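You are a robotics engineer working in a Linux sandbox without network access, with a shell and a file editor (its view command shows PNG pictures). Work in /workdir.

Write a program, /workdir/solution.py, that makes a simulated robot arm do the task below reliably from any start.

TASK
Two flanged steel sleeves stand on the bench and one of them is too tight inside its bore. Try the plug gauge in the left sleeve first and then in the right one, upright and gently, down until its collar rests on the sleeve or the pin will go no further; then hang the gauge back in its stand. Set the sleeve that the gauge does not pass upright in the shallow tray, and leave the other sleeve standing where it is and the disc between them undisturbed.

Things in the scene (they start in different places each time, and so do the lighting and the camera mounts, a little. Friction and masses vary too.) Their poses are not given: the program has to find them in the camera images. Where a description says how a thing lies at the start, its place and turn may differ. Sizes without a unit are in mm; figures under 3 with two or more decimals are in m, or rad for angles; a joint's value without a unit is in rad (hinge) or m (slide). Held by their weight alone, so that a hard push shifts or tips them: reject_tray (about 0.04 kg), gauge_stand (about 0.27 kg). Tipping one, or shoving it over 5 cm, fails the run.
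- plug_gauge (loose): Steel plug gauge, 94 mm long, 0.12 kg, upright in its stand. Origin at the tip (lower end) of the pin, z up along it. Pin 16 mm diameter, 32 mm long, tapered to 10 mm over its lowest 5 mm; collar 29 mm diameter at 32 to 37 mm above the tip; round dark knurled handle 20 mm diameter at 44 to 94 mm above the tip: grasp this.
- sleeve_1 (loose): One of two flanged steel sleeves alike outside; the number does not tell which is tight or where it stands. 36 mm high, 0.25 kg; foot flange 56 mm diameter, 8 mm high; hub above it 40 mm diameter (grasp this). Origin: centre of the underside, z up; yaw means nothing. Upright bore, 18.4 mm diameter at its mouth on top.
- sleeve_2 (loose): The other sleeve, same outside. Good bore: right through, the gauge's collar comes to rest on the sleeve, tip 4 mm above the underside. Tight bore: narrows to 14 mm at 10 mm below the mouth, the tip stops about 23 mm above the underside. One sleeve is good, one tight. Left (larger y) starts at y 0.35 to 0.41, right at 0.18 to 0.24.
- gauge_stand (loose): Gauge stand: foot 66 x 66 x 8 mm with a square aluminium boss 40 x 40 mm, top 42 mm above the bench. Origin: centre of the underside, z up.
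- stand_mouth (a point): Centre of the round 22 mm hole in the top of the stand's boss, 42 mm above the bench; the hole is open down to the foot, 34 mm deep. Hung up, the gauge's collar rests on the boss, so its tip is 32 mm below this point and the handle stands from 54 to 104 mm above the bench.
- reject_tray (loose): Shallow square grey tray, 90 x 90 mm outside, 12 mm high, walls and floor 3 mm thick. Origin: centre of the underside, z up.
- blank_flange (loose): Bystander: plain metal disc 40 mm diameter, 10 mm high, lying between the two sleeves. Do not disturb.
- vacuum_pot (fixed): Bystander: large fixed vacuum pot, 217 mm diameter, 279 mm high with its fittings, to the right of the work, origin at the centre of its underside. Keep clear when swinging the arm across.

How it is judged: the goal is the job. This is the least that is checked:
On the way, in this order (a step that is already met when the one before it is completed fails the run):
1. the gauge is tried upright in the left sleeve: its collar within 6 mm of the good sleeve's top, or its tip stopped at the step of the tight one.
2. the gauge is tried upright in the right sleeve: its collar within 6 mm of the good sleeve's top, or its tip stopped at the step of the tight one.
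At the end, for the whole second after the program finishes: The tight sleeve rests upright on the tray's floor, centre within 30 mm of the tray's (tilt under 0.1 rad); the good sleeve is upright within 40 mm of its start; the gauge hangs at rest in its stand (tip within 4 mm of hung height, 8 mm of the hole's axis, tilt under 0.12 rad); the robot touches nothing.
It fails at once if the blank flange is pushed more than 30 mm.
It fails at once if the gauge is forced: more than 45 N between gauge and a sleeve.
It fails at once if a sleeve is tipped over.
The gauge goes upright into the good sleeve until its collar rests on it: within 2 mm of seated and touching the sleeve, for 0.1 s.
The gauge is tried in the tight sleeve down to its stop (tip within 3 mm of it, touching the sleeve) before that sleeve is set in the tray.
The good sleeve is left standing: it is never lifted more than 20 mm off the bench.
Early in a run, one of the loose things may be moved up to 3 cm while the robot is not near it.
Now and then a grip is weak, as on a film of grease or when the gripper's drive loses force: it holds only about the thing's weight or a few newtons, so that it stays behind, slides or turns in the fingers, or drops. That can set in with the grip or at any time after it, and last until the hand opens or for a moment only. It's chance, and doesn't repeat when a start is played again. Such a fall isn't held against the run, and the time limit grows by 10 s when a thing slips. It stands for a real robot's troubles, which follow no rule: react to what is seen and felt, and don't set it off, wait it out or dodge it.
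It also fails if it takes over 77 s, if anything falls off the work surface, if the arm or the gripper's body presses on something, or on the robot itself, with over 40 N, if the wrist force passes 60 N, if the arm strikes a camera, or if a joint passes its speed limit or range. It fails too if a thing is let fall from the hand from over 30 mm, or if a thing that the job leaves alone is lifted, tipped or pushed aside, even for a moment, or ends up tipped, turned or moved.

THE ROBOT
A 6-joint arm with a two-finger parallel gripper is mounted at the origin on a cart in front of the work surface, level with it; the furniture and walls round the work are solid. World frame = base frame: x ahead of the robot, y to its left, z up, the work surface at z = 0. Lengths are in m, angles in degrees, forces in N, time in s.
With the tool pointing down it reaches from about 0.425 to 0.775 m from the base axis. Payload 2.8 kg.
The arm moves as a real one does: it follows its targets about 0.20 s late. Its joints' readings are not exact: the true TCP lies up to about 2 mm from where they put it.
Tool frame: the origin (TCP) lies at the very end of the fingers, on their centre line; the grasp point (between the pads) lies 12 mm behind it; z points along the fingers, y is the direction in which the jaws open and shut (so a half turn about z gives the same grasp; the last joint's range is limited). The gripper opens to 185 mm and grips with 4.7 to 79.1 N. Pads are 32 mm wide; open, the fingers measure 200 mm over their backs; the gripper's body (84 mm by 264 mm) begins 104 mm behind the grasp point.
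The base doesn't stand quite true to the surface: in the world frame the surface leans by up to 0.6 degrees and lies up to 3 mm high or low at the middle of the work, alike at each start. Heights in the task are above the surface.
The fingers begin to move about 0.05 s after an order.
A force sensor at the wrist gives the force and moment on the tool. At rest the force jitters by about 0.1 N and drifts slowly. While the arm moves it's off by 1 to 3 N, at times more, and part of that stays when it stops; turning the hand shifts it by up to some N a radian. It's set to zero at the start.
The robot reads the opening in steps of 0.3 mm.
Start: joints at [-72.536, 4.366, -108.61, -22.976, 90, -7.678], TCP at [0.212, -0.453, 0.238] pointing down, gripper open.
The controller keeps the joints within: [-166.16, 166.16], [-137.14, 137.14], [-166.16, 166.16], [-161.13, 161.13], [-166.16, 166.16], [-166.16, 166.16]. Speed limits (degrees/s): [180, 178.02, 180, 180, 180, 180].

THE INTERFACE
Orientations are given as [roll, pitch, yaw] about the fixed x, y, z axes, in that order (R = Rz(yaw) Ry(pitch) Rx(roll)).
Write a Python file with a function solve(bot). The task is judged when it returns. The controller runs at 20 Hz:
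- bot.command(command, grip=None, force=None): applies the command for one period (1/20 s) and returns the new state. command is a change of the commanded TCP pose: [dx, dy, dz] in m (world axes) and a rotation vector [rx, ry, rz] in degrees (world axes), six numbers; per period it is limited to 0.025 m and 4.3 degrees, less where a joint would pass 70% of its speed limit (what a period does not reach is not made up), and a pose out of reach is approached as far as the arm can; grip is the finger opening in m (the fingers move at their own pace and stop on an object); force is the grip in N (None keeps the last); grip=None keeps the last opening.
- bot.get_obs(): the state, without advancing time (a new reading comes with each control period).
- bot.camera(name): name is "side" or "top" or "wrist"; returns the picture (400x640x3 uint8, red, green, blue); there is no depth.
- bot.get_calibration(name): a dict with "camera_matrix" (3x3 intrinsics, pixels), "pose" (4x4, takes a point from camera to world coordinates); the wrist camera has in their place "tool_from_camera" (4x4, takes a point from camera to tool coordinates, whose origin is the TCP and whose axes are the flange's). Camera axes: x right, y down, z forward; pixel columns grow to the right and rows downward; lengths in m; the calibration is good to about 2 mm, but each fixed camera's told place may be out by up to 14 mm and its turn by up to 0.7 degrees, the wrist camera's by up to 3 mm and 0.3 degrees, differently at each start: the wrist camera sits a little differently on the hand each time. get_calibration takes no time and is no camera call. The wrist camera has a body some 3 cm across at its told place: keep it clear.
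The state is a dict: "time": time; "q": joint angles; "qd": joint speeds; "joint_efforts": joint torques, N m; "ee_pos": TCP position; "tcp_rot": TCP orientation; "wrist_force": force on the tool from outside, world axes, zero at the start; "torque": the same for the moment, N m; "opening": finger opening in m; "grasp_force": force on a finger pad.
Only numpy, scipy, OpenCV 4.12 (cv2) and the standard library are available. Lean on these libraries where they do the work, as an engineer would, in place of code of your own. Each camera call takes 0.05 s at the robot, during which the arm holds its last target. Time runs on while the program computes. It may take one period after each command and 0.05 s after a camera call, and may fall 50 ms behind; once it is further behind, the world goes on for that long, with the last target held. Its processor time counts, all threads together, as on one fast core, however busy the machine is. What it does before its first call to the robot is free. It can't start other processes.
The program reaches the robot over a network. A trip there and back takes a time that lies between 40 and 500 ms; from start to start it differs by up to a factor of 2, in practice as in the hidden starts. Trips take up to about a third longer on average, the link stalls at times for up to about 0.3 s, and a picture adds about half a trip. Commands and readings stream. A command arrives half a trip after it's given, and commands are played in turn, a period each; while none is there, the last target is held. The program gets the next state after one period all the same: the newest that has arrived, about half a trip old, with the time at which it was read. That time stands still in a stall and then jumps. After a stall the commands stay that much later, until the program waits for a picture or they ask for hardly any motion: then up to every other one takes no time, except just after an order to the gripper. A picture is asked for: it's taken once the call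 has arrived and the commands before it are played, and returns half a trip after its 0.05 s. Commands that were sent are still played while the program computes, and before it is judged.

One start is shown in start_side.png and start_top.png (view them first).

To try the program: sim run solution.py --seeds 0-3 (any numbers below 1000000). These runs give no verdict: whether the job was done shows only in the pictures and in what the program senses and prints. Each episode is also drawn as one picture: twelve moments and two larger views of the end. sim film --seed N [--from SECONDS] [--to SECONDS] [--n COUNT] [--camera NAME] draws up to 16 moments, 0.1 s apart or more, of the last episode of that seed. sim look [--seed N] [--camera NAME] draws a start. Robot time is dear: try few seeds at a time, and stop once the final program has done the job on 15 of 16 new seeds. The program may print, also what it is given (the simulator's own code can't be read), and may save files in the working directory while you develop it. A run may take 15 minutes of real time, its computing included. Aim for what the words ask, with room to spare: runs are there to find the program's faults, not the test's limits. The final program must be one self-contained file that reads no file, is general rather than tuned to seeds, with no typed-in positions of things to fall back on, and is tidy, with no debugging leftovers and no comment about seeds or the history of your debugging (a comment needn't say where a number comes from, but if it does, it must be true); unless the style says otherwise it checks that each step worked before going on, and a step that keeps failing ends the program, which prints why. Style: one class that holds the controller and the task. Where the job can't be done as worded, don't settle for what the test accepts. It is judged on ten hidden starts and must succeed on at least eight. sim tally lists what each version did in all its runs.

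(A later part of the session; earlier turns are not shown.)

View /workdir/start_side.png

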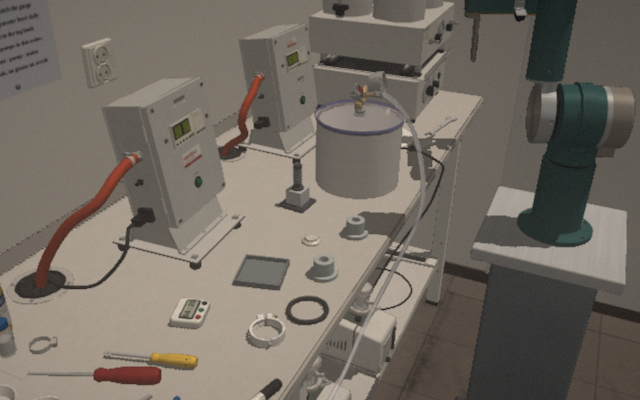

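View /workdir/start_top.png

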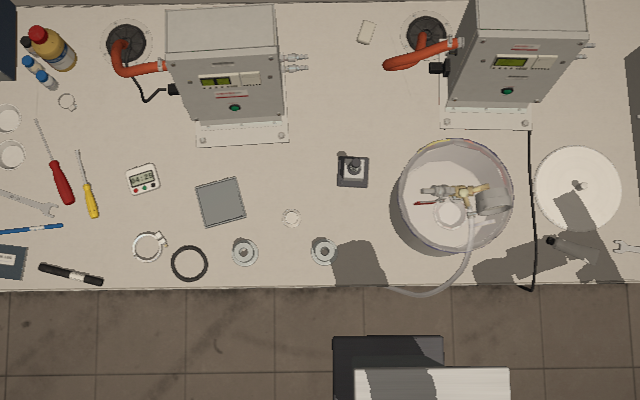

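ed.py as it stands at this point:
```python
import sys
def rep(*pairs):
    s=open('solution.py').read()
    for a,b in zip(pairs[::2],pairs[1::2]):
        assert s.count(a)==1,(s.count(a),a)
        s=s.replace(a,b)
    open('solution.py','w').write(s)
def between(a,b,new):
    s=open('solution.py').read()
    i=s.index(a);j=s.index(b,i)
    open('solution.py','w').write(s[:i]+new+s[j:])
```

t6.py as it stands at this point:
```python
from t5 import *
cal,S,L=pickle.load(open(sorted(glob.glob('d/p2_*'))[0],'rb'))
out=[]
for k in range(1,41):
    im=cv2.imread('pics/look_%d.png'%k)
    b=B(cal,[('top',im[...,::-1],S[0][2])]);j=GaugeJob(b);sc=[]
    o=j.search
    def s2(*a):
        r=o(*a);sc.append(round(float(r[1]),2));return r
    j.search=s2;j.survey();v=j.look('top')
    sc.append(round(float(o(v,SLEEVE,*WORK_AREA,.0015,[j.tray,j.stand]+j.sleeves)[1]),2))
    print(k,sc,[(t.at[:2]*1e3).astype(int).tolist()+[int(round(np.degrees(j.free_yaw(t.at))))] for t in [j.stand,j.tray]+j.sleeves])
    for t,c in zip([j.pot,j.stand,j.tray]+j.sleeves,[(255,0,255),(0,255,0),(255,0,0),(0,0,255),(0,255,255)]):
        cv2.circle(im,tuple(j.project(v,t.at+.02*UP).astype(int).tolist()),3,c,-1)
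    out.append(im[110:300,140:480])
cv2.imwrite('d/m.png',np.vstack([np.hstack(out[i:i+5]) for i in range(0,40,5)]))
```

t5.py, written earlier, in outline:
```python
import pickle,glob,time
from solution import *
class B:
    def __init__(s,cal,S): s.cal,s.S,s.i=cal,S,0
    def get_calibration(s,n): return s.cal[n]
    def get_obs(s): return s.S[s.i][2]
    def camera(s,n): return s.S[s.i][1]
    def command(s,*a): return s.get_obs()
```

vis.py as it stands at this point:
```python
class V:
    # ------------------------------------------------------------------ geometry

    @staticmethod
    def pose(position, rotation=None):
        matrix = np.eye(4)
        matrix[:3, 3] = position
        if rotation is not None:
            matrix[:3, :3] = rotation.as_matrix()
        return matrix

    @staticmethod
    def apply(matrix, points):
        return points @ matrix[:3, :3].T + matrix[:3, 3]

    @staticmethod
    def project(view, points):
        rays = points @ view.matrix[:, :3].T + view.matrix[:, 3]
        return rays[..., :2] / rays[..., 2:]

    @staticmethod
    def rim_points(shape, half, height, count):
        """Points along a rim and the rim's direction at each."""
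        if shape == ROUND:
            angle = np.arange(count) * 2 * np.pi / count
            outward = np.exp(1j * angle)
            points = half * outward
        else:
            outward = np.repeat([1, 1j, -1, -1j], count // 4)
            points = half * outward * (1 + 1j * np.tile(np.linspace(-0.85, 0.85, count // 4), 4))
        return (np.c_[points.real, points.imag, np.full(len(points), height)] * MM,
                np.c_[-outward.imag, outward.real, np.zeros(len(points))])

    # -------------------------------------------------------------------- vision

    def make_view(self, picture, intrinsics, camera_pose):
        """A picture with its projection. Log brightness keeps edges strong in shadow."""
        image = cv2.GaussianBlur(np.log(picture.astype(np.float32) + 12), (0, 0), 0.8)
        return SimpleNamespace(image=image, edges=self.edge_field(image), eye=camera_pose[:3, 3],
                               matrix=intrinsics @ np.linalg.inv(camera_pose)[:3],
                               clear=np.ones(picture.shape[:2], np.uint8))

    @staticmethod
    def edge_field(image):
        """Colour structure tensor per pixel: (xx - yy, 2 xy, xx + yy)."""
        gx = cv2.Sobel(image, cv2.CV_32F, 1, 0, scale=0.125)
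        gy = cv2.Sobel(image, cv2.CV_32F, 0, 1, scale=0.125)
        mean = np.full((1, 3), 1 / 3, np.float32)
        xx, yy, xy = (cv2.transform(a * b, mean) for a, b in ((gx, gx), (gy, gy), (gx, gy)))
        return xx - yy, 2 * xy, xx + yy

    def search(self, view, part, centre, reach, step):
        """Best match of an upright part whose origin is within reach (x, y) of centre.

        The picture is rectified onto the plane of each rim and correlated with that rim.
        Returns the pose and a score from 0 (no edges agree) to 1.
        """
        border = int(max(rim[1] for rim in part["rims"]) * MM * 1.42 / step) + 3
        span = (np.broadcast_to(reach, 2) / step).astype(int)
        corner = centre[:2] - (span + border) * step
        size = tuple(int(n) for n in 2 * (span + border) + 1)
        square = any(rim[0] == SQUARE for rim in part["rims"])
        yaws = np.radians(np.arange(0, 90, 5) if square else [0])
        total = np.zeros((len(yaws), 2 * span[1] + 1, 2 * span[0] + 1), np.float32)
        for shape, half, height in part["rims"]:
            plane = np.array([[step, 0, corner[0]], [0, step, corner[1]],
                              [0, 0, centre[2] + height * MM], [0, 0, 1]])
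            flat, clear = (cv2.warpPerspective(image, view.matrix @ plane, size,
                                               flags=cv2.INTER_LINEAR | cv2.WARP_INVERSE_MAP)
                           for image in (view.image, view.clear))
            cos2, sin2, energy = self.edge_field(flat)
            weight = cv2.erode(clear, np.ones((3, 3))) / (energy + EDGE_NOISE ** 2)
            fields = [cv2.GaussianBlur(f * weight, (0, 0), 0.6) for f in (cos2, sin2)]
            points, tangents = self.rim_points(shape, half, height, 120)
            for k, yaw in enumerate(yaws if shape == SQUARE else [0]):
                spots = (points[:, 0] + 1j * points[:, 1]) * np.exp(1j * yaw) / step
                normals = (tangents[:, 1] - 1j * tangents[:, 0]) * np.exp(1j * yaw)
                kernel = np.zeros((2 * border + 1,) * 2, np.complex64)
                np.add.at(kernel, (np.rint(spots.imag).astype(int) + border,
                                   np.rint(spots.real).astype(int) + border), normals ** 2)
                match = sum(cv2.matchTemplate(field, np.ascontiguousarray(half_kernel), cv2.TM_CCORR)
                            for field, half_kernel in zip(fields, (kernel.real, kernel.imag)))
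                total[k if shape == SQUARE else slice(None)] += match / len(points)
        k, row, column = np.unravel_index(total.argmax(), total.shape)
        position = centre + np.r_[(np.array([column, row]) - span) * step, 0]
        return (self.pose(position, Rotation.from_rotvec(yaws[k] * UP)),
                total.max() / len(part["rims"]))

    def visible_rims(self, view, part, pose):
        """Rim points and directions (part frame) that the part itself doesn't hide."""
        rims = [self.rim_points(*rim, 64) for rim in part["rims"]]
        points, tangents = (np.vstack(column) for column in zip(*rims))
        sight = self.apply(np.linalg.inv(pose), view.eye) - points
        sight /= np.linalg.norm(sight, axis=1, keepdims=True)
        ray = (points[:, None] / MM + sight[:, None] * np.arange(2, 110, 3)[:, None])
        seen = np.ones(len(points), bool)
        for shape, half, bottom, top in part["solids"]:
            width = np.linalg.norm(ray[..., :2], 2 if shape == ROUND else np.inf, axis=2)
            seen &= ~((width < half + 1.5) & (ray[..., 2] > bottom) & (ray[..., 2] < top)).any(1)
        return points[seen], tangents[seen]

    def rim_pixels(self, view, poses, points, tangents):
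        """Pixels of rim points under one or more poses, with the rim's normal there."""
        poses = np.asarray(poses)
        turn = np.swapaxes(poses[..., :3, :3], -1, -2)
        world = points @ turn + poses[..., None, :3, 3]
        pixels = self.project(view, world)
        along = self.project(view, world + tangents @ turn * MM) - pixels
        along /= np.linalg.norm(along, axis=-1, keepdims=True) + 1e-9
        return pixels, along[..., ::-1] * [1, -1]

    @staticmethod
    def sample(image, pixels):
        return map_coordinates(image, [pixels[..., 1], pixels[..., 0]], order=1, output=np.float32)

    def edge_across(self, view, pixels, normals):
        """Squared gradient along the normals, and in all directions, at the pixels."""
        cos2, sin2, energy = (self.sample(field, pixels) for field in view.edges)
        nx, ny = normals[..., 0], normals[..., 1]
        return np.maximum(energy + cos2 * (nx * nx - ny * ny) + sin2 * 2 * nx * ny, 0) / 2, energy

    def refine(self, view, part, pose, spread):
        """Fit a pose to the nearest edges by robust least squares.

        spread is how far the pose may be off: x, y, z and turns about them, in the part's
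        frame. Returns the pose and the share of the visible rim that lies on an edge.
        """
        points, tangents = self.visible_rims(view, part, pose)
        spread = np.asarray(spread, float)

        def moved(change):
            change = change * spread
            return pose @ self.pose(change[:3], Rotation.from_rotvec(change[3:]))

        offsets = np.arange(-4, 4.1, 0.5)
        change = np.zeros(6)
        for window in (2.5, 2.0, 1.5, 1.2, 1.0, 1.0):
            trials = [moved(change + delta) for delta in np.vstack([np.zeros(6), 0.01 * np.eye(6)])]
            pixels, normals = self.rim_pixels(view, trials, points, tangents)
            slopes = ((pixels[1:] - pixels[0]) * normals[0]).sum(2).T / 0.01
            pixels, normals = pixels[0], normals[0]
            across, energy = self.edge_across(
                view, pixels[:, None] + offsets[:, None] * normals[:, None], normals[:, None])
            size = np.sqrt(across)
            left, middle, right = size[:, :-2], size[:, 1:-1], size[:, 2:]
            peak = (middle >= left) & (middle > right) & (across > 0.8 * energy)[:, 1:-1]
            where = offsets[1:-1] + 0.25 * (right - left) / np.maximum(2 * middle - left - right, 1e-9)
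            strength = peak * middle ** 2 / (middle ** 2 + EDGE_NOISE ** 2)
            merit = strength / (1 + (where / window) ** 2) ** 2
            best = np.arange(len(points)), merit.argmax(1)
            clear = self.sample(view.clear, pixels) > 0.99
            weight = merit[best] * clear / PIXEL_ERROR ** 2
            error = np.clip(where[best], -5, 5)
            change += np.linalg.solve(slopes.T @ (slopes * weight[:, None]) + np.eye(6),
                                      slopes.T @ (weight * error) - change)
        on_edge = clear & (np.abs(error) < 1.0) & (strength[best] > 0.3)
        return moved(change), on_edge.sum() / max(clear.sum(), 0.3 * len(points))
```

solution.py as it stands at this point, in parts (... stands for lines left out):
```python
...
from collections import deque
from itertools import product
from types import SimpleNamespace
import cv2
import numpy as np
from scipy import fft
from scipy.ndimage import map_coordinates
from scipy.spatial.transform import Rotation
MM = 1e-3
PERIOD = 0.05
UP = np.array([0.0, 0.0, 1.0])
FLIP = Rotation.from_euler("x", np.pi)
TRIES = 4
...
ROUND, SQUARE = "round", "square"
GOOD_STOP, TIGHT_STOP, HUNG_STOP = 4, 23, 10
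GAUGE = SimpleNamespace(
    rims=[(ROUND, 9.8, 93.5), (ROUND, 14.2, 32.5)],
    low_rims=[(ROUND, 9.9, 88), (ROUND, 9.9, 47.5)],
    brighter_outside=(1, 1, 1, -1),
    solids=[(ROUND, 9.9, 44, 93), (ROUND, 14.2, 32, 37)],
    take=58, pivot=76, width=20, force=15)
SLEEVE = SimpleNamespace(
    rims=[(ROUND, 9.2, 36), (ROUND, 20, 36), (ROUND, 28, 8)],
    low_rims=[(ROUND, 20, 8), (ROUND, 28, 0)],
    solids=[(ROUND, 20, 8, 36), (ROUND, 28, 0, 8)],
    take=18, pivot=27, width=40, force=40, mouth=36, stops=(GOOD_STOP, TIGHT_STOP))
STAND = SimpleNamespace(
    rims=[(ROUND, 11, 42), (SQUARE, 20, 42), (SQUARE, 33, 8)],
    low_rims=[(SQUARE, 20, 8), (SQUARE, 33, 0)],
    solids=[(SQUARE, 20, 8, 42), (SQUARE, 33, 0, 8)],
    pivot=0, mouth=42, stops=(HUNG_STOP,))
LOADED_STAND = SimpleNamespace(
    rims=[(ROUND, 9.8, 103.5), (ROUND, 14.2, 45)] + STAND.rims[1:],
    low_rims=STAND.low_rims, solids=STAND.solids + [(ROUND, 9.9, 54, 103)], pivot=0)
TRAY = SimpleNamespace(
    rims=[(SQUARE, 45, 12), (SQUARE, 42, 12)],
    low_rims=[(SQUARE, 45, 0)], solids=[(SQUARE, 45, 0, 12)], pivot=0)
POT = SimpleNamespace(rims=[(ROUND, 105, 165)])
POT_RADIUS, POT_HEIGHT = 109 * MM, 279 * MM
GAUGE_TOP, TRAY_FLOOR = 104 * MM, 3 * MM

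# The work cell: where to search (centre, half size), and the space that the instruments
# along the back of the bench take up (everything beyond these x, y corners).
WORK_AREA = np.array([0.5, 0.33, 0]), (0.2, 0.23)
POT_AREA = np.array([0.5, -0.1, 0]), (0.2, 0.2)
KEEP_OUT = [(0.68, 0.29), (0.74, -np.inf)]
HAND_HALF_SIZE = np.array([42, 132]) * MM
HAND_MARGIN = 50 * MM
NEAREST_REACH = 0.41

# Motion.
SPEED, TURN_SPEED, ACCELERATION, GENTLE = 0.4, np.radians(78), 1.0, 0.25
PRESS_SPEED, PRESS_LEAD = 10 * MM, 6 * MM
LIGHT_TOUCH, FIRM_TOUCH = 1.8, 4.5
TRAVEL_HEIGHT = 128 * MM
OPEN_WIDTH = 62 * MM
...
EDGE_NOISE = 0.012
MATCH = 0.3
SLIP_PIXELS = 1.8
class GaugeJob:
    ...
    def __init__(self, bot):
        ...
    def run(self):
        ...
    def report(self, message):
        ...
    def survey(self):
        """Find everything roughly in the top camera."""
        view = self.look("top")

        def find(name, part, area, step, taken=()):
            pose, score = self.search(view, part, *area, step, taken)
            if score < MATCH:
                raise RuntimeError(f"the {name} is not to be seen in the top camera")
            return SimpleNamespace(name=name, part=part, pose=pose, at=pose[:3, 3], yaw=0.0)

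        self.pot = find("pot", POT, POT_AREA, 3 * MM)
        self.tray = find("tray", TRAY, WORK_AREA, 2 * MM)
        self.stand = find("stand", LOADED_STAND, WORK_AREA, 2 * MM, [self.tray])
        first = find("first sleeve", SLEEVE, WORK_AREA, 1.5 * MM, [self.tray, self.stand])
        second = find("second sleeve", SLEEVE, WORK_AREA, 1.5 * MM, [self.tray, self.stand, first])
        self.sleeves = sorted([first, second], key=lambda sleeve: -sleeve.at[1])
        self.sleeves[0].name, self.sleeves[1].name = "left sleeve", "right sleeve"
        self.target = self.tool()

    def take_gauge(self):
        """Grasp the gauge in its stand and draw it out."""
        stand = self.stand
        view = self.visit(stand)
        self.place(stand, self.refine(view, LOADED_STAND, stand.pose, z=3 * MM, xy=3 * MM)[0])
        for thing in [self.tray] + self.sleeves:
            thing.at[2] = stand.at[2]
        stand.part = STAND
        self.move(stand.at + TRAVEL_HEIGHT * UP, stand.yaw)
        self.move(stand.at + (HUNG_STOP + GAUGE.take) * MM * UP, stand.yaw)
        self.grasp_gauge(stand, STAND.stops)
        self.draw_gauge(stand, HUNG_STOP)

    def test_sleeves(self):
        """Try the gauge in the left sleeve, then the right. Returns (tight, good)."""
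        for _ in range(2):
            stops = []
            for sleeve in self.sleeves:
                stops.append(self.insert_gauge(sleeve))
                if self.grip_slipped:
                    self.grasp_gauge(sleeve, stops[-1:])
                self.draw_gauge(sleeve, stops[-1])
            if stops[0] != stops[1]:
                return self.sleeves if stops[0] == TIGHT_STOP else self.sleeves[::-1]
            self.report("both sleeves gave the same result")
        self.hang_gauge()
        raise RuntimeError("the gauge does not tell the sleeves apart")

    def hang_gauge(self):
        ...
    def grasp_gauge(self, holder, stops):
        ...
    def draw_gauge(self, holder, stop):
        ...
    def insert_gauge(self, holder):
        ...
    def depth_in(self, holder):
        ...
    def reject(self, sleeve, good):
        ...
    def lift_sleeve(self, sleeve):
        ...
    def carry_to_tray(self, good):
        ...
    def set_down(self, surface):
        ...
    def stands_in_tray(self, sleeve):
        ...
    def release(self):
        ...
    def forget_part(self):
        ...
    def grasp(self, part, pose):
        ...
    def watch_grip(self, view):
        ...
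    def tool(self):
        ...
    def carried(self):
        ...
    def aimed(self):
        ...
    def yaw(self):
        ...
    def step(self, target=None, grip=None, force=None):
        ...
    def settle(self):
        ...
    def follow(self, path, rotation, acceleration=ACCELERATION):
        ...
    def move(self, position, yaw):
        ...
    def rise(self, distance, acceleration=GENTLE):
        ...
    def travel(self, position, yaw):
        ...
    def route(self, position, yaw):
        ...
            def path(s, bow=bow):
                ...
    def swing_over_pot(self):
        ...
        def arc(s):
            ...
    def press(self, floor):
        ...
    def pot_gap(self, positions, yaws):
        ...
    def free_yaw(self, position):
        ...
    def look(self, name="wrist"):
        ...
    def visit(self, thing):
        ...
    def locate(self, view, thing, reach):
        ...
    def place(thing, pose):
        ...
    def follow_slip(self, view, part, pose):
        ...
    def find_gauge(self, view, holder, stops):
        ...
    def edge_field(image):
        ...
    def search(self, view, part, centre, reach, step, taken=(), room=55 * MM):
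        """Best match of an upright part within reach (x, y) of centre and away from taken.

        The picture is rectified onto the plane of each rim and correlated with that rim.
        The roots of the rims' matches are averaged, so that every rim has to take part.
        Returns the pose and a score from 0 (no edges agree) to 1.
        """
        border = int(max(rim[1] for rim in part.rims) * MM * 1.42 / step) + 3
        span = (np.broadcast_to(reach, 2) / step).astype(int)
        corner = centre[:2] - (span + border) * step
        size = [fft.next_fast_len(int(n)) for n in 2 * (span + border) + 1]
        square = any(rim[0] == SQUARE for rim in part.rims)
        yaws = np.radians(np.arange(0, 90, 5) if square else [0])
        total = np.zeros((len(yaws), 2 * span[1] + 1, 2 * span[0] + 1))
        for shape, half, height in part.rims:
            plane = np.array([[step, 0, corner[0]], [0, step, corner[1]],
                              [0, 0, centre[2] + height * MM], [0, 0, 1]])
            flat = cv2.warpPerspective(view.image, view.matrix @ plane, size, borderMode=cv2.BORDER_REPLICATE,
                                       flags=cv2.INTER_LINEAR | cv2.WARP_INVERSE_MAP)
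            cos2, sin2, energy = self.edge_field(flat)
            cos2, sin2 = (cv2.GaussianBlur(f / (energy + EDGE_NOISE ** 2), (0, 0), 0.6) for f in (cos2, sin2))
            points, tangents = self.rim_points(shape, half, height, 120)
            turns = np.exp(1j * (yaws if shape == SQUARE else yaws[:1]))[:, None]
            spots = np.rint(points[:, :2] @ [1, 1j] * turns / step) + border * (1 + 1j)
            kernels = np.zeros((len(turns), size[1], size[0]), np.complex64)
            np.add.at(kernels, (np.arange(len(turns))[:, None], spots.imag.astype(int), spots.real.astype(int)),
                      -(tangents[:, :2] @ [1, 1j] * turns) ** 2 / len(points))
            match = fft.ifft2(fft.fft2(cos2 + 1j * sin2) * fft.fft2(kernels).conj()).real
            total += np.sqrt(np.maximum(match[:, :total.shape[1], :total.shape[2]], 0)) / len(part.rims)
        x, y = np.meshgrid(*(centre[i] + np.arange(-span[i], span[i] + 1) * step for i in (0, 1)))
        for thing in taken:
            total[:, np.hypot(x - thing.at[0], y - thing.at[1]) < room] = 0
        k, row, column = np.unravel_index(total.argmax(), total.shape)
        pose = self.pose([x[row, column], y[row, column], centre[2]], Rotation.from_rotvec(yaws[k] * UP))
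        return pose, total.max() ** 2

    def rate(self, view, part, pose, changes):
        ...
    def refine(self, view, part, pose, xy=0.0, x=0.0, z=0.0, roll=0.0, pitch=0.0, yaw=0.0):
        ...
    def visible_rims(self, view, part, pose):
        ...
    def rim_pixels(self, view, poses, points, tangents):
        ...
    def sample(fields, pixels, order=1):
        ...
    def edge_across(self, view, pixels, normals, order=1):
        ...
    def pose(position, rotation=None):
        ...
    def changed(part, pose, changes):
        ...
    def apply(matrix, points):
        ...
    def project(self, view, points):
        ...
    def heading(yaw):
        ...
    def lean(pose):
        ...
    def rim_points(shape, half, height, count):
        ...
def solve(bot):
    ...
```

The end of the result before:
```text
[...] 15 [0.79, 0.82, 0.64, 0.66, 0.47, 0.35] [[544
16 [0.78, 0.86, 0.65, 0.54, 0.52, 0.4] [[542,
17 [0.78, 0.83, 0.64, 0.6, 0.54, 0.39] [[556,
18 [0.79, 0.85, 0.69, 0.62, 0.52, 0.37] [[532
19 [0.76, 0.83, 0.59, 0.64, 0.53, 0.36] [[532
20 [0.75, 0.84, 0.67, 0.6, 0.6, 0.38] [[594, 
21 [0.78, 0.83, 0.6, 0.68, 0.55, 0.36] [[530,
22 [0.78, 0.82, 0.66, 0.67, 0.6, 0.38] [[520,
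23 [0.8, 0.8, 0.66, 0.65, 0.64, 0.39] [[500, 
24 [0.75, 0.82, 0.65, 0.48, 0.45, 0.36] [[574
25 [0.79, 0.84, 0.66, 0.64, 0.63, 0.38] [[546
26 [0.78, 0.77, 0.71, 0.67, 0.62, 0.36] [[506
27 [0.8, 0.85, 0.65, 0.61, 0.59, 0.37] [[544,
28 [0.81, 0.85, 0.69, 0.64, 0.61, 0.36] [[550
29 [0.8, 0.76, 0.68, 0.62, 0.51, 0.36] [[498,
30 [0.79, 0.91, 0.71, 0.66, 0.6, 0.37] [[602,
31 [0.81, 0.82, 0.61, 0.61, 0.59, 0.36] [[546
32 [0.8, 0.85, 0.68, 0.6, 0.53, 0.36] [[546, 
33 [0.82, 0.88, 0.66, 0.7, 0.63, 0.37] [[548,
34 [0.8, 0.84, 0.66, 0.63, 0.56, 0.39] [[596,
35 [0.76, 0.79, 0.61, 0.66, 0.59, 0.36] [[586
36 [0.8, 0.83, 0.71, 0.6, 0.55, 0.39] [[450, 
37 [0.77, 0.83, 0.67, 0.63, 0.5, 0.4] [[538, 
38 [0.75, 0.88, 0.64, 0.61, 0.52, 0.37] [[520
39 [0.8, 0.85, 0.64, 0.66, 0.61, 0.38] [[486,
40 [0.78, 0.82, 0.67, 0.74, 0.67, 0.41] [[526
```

```bash
cd /workdir; python3 - <<'E'
from ed import *
rep('total = np.zeros((len(yaws), 2 * span[1] + 1, 2 * span[0] + 1))','total = np.zeros((len(yaws), 2 * span[1] + 1, 2 * span[0] + 1), np.float32)',
'POT_AREA =','SLEEVE_AREA = np.array([0.45, 0.295, 0]), (0.15, 0.175)\nPOT_AREA =',
'"first sleeve", SLEEVE, WORK_AREA','"first sleeve", SLEEVE, SLEEVE_AREA','"second sleeve", SLEEVE, WORK_AREA','"second sleeve", SLEEVE, SLEEVE_AREA')
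E
sed -i 's/    sc.append(round(float(o(v,SLEEVE.*/    p,s=o(v,SLEEVE,*SLEEVE_AREA,.0015,[j.tray,j.stand]+j.sleeves);print(k,sc[-1],round(float(s),2),p[:2,3]*1e3);continue/' t6.py; python3 t6.py 2>/dev/null| paste - - - -
cat solution.py devtail.py > dev.py; sim run dev.py --seeds 4-7
```

```text
1 0.58 0.21 [418.5 313. ]	2 0.59 0.31 [363. 238.]	3 0.53 0.21 [415.5 316. ]	4 0.55 0.22 [385.5 316. ]
5 0.57 0.28 [423. 262.]	6 0.48 0.2 [384.  317.5]	7 0.55 0.31 [544.5 335.5]	8 0.64 0.26 [385.5 272.5]
9 0.51 0.24 [352.5 469. ]	10 0.57 0.25 [448.5 314.5]	11 0.5 0.24 [384.  248.5]	12 0.54 0.23 [462. 316.]
13 0.58 0.2 [382.5 469. ]	14 0.66 0.26 [354.  236.5]	15 0.48 0.25 [433.5 283. ]	16 0.51 0.24 [441. 253.]
17 0.54 0.23 [403.5 281.5]	18 0.52 0.23 [373.5 464.5]	19 0.53 0.26 [505.5 319. ]	20 0.6 0.31 [390. 301.]
21 0.55 0.28 [423. 277.]	22 0.6 0.26 [375.  239.5]	23 0.65 0.32 [574.5 344.5]	24 0.47 0.23 [547.5 260.5]
25 0.64 0.31 [370.5 311.5]	26 0.59 0.28 [529.5 290.5]	27 0.59 0.26 [487.5 346. ]	28 0.62 0.28 [343.5 319. ]
29 0.5 0.19 [336. 286.]	30 0.59 0.3 [415.5 290.5]	31 0.59 0.27 [355.5 259. ]	32 0.53 0.24 [409.5 277. ]
33 0.64 0.26 [357.  284.5]	34 0.55 0.19 [375.  254.5]	35 0.57 0.24 [357. 277.]	36 0.54 0.23 [333. 469.]
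37 0.5 0.24 [459.  254.5]	38 0.53 0.24 [385.5 278.5]	39 0.63 0.31 [537. 289.]	40 0.65 0.24 [408. 256.]
seed 4: ran (55.8 s, 1.77 s of it while the program computed)
  peaks (forces smoothed over 0.04 s; joint_speed as a share of its limit): {'wrist_N': 20.93, 'joint_speed': 0.43}
  printed:
     17.6 s  left sleeve: the gauge stops with its tip at 21.8 mm
     27.2 s  right sleeve: the gauge stops with its tip at 4.9 mm
     37.5 s  stand: the gauge stops with its tip at 9.8 mm
     54.4 s  done: the left sleeve is tight and stands in the tray
    d/r_1799217558724.pkl
seed 5: ran (56.72 s, 0.85 s of it while the program computed)
  peaks (forces smoothed over 0.04 s; joint_speed as a share of its limit): {'wrist_N': 17.06, 'joint_speed': 0.43}
  printed:
     18.9 s  left sleeve: the gauge stops with its tip at 2.2 mm
     28.2 s  right sleeve: the gauge stops with its tip at 21.3 mm
     38.8 s  stand: the gauge stops with its tip at 9.8 mm
     55.3 s  done: the right sleeve is tight and stands in the tray
    d/r_1799217565768.pkl
seed 6: ran (57.96 s, 1.21 s of it while the program computed)
  peaks (forces smoothed over 0.04 s; joint_speed as a share of its limit): {'wrist_N': 18.17, 'joint_speed': 0.42}
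  printed:
     10.9 s  the part has left the fingers
     20.9 s  left sleeve: the gauge stops with its tip at 20.7 mm
     29.8 s  right sleeve: the gauge stops with its tip at 4.2 mm
     39.5 s  stand: the gauge stops with its tip at 9.8 mm
     56.6 s  done: the left sleeve is tight and stands in the tray
    d/r_1799217595806.pkl
seed 7: ran (57.44 s, 1.32 s of it while the program computed)
  peaks (forces smoothed over 0.04 s; joint_speed as a share of its limit): {'wrist_N': 13.74, 'joint_speed': 0.37}
  printed:
     19.2 s  left sleeve: the gauge stops with its tip at 1.8 mm
     27.0 s  the part has slid 0 mm down in the fingers and leans 2 degrees
     27.0 s  right sleeve: the gauge stops with its tip at 19.8 mm
     38.6 s  stand: the gauge stops with its tip at 12.2 mm
     56.0 s  done: the right sleeve is tight and stands in the tray
    d/r_1799217571106.pkl
seed 4 drawn, picture: /workdir/pics/film_10_4.png
seed 5 drawn, picture: /workdir/pics/film_10_5.png
seed 6 drawn, picture: /workdir/pics/film_10_6.png
seed 7 drawn, picture: /workdir/pics/film_10_7.png
4 run
```

```bash
cd /workdir; cat > view.py <<'E'
from t5 import *
import sys
cal,S,L=pickle.load(open(sys.argv[1],'rb'))
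b=B(cal,S);j=GaugeJob(b);out=[]
for i,s in enumerate(S):
    if s[0]!='wrist':continue
    b.i=i;j.tool_from_camera=s[5];v=j.look()
    nxt=S[min(i+1,len(S)-1)]
    big=cv2.resize(np.clip((s[1][...,::-1]/255.)**.7*290,0,255).astype(np.uint8),None,fx=2,fy=2,interpolation=cv2.INTER_CUBIC)
    def draw(part,p,c):
        for u in j.project(v,j.apply(p,j.visible_rims(v,part,p)[0][::2])):
            if abs(u).max()<2000: cv2.circle(big,tuple(np.int32(u*2+1).tolist()),1,c,-1)
    if s[4][2,3]!=0: draw(GAUGE if s[2]['opening']<.03 else SLEEVE,j.tool()@s[4],(0,0,255))
    for a in nxt[6][2:]: draw(SLEEVE,j.pose(a),(0,200,0))
    c=big[200:660,430:760].copy();cv2.putText(c,'%d %.1f %s'%(i,s[2]['time'],s[3]),(3,16),0,.55,(0,255,255),1);out.append(c)
a,n=(int(sys.argv[2]),int(sys.argv[3])) if len(sys.argv)>2 else (0,30)
out=out[a:n];out+=[out[0]*0]*(-len(out)%6)
cv2.imwrite('d/m.png',np.vstack([np.hstack(out[i:i+6]) for i in range(0,len(out),6)]))
E
python3 view.py d/r_1799217571106.pkl
```

View /workdir/d/m.png

View /workdir/pics/film_10_6.png

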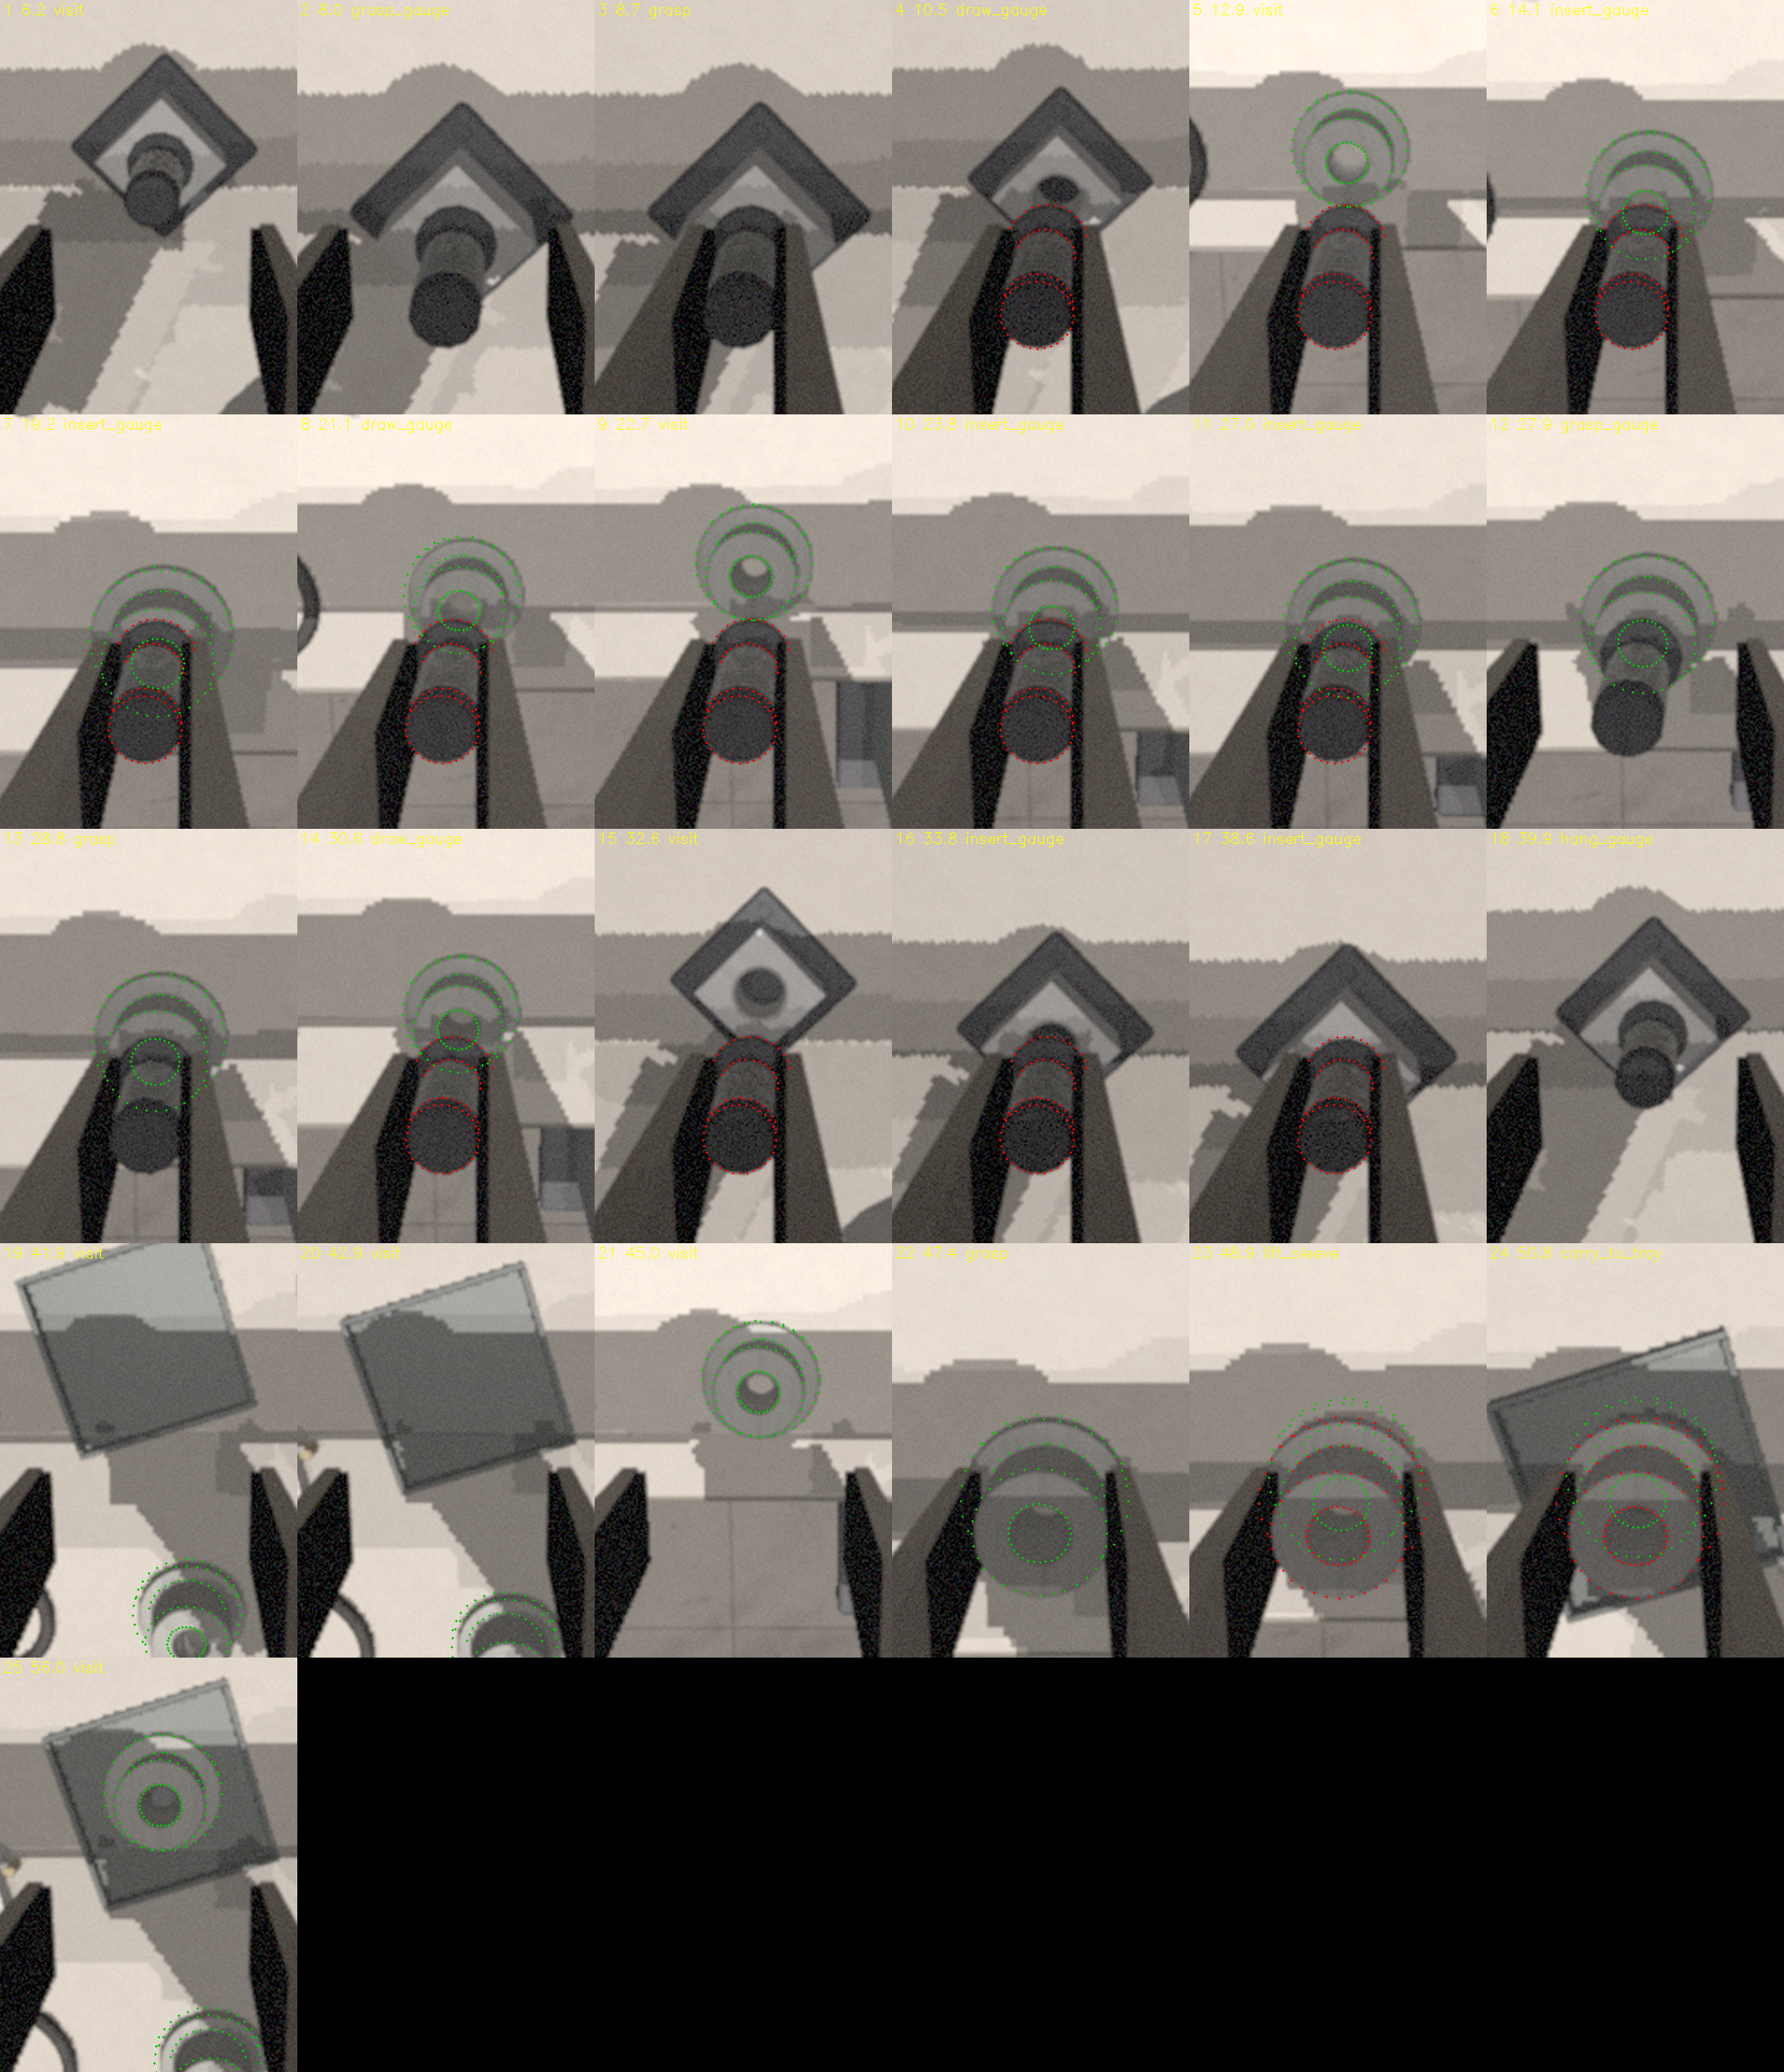

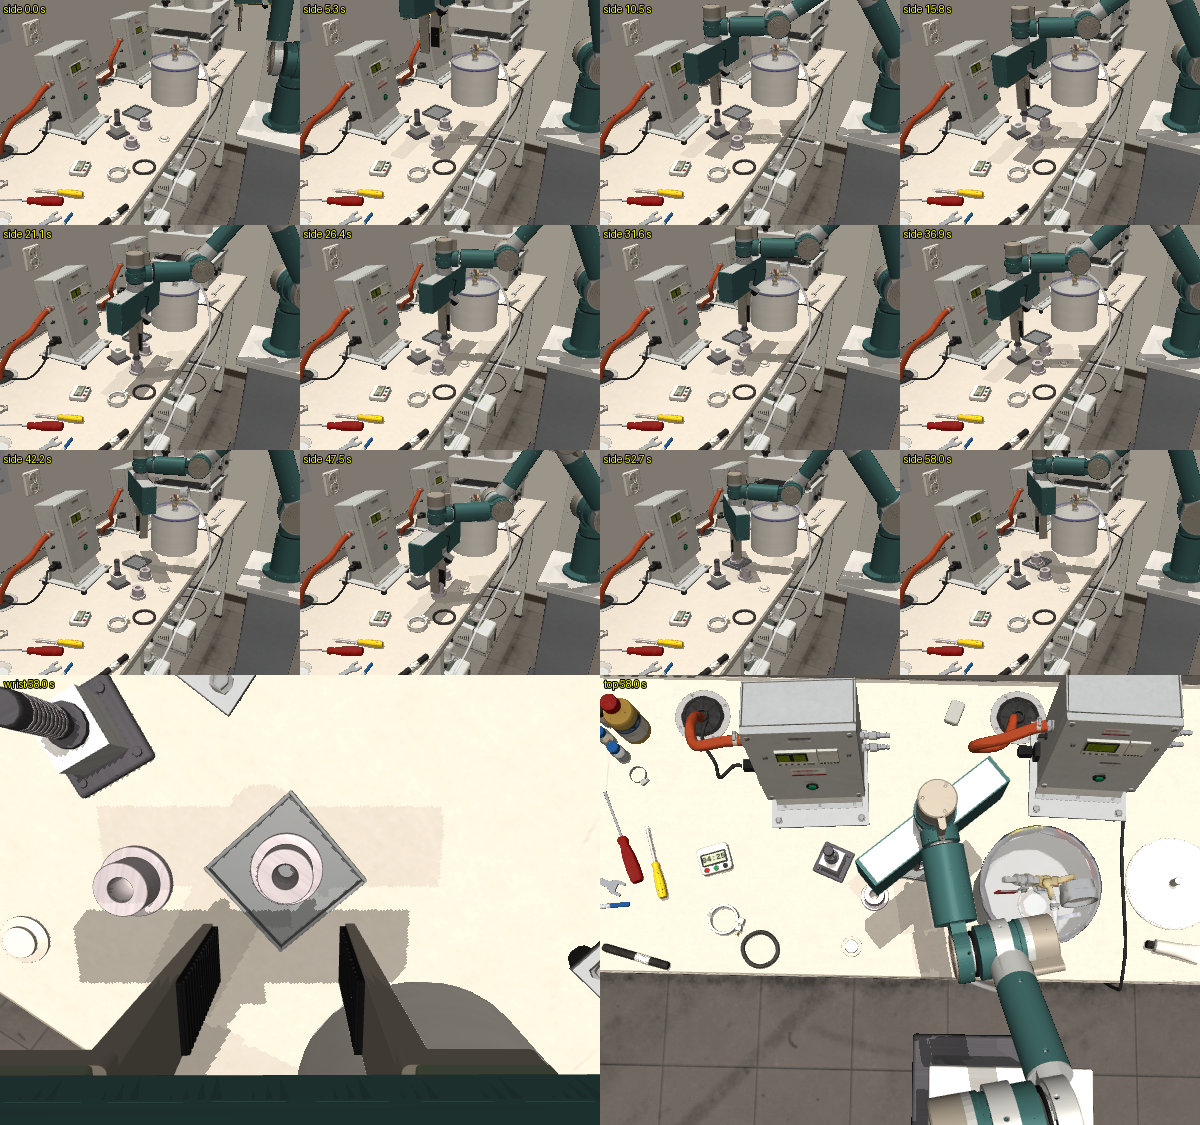

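```bash
cd /workdir; cat > t7.py <<'E'
from t5 import *
import copy
np.set_printoptions(precision=2,suppress=True,linewidth=200)
for f in sorted(glob.glob('d/r_*')):
    cal,S,L=pickle.load(open(f,'rb'));b=B(cal,S);j=GaugeJob(b)
    for i in (2,3,4,5,6):
        s=S[i];b.i=i;j.tool_from_camera=s[5];v=j.look()
        if i==2: p,_=j.find_gauge(v,SimpleNamespace(at=s[6][0]),[10])
        elif s[4][2,3]!=0 and s[2]['opening']>.015: p=j.refine(v,GAUGE,j.tool()@s[4],xy=.002)[0]
        else: continue
        P,T,sg=j.visible_rims(v,GAUGE,p);px,n=j.rim_pixels(v,p[None],P,T);px,n=px[0],n[0]
        off=np.arange(-3,3.01,.1);q=px[:,None]+off[:,None]*n[:,None]
        a,e=j.edge_across(v,q,n[:,None]);gx,gy=j.sample(v.slopes,q);a=np.sqrt(a)*(sg[:,None]*(gx*n[:,None,0]+gy*n[:,None,1])>0)
        r=[]
        for z,side in((93.5,1),(88,-1),(47.5,-1),(32.5,-1)):
            z={93.5:GAUGE.rims[0][2],88:GAUGE.low_rims[0][2],47.5:GAUGE.low_rims[1][2],32.5:GAUGE.rims[1][2]}[z]
            m=(abs(P[:,2]*1e3-z)<.01)&(n[:,1]*side>.75);r.append(off[a[m].mean(0).argmax()])
        h=j.refine(v,GAUGE,p,x=.003,z=.01,pitch=.1)[0];d=np.linalg.inv(j.tool())
        print(f[-8:],i,np.array(r),'free-fit change',((d@h-d@p)[:3,3]*1e3),round(np.degrees((d@h)[0,2]),1),'held',(d@p)[:3,3]*1e3)
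    F=np.array([o['wrist_force'] for _,o in L]);t=np.array([o['time'] for _,o in L]);Z=np.array([o['ee_pos'] for _,o in L]);Tg=np.array([p for p,_ in L])
    n=np.linalg.norm(F-np.median(F,0),axis=1)
    for k in range(5,len(n)-5):
        if n[k]>6 and n[k]==n[k-5:k+30].max(): print('  peak',round(t[k],1),F[k],Z[k]*1e3,'after',F[k+6])
    for s in S:
        if s[3]=='draw_gauge':
            m=(t>s[2]['time']-2.1)&(t<s[2]['time']);print('  lurch',np.linalg.norm((Z-Tg)[m,:2],axis=1).max()*1e3)
E
python3 t7.py
```

```text
8724.pkl 2 [-0.2  0.3 -1.6 -1. ] free-fit change [-1.86  0.    0.35] 1.3 held [-0.89 -0.01 59.22]
8724.pkl 4 [-0.3  0.3 -1.6 -0.7] free-fit change [-2.11  0.    0.91] 1.3 held [-0.73 -0.19 58.81]
8724.pkl 5 [-0.2  0.2 -1.7 -0.5] free-fit change [-2.02  0.    0.79] 1.2 held [-0.75 -0.21 58.81]
8724.pkl 6 [-0.2  0.2 -2.   0. ] free-fit change [-2.01  0.    0.31] 1.3 held [-0.71 -0.03 58.81]
  peak 17.9 [ 0.6  -3.15 11.55] [483.3  400.13  75.1 ] after [ 2.31 -1.35 -1.98]
  peak 26.9 [-3.35 -3.42 20.32] [369.62 227.16  58.21] after [ 3.45  0.09 10.19]
  peak 37.7 [ 1.06 -1.86 14.11] [524.   480.29  63.2 ] after [ 2.52 -1.06 -0.17]
  peak 50.4 [-2.85 -1.54 12.67] [495.26 233.13  17.69] after [-2.64 -1.47 12.25]
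  lurch 3.2867066896729358
  lurch 3.306487352368265
  lurch 3.6960896885807726
5768.pkl 2 [-0.1  0.5 -1.6 -0.8] free-fit change [-1.04 -0.73  0.21] 0.8 held [-1.13 -1.09 59.21]
5768.pkl 4 [ 0.   0.3 -1.6 -0.4] free-fit change [-1.32  0.   -0.02] 1.0 held [-0.94  0.04 58.89]
5768.pkl 5 [ 0.   0.6 -1.2  0. ] free-fit change [-0.98  0.   -1.88] 1.4 held [-1.15  0.09 58.89]
5768.pkl 6 [ 0.1  0.6 -1.3  0.2] free-fit change [-0.62  0.   -1.84] 1.1 held [-1.1   0.09 58.89]
  peak 18.6 [-4.48 -3.77 16.89] [403.87 385.81  56.67] after [-0.7  -0.32 11.34]
  peak 28.4 [-1.62 -0.26 12.27] [455.68 163.96  75.7 ] after [-0.3  -0.09 -2.12]
  peak 38.4 [-4.94 -3.83 14.52] [566.   227.43  64.31] after [-1.06 -2.75  0.3 ]
  peak 46.5 [-0.94 -0.42  5.22] [450.92 162.31  14.64] after [ 0.56 -0.04 -2.38]
  peak 53.0 [-3.31 -3.22 10.67] [535.37 400.85  16.54] after [-1.42 -1.97  0.26]
  lurch 3.1524208232269797
  lurch 3.4822564835507057
  lurch 3.570677861276874
1106.pkl 2 [-0.3  0.4 -1.5 -1.1] free-fit change [-1.1  -0.77  0.21] 0.9 held [-0.25 -0.92 59.13]
1106.pkl 4 [-0.2  0.4 -1.7 -0.8] free-fit change [-1.55  0.   -0.07] 1.2 held [-0.01 -0.14 58.8 ]
1106.pkl 5 [-0.2  0.4 -1.5 -0.6] free-fit change [-1.3   0.   -0.58] 1.2 held [-0.13  0.01 58.8 ]
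1106.pkl 6 [-0.2  0.4 -1.6 -0.3] free-fit change [-0.99  0.   -0.91] 1.1 held [-0.1   0.02 58.8 ]
  peak 18.9 [-4.41 -1.13 12.64] [375.2  391.76  59.27] after [-3.96 -0.71 12.01]
  peak 26.6 [-3.66 -2.29 12.82] [384.26 278.31  77.38] after [-3.21 -1.66 12.22]
  peak 38.8 [-4.75  0.7  10.7 ] [587.49 183.44  69.56] after [-2.73  0.56 -0.16]
  peak 53.4 [-3.81 -0.25 11.33] [518.25 413.13  20.27] after [-4.07 -0.26 11.1 ]
  lurch 3.115700716263949
  lurch 3.5943225366828386
  lurch 0.7707895605716467
5806.pkl 2 [-0.1  0.5 -1.1 -0.4] free-fit change [-1.15  0.    0.05] 1.0 held [-1.28 -0.02 59.37]
  peak 10.1 [-3.76 -1.23  7.06] [552.4  360.04 102.1 ] after [-3.74 -0.76 -0.17]
  peak 13.7 [-1.66 -0.46  6.69] [550.58 359.54  68.57] after [-3.49 -0.62 -1.81]
  peak 21.1 [-5.17 -1.75 12.15] [450.9  400.62  79.22] after [-3.54 -0.27 -2.  ]
  peak 29.5 [-6.61 -1.6  14.02] [484.51 275.58  62.7 ] after [-6.64 -1.68 13.61]
  peak 39.3 [-7.55 -2.51 17.27] [552.84 360.08  68.39] after [-3.33 -0.55 -0.28]
  peak 54.3 [-6.62 -2.38 11.3 ] [565.96 189.19  22.9 ] after [-6.76 -2.45 10.72]
  lurch 3.2422499066942
  lurch 3.921430320267208
  lurch 3.45935009660073
  lurch 3.185109381475935
```

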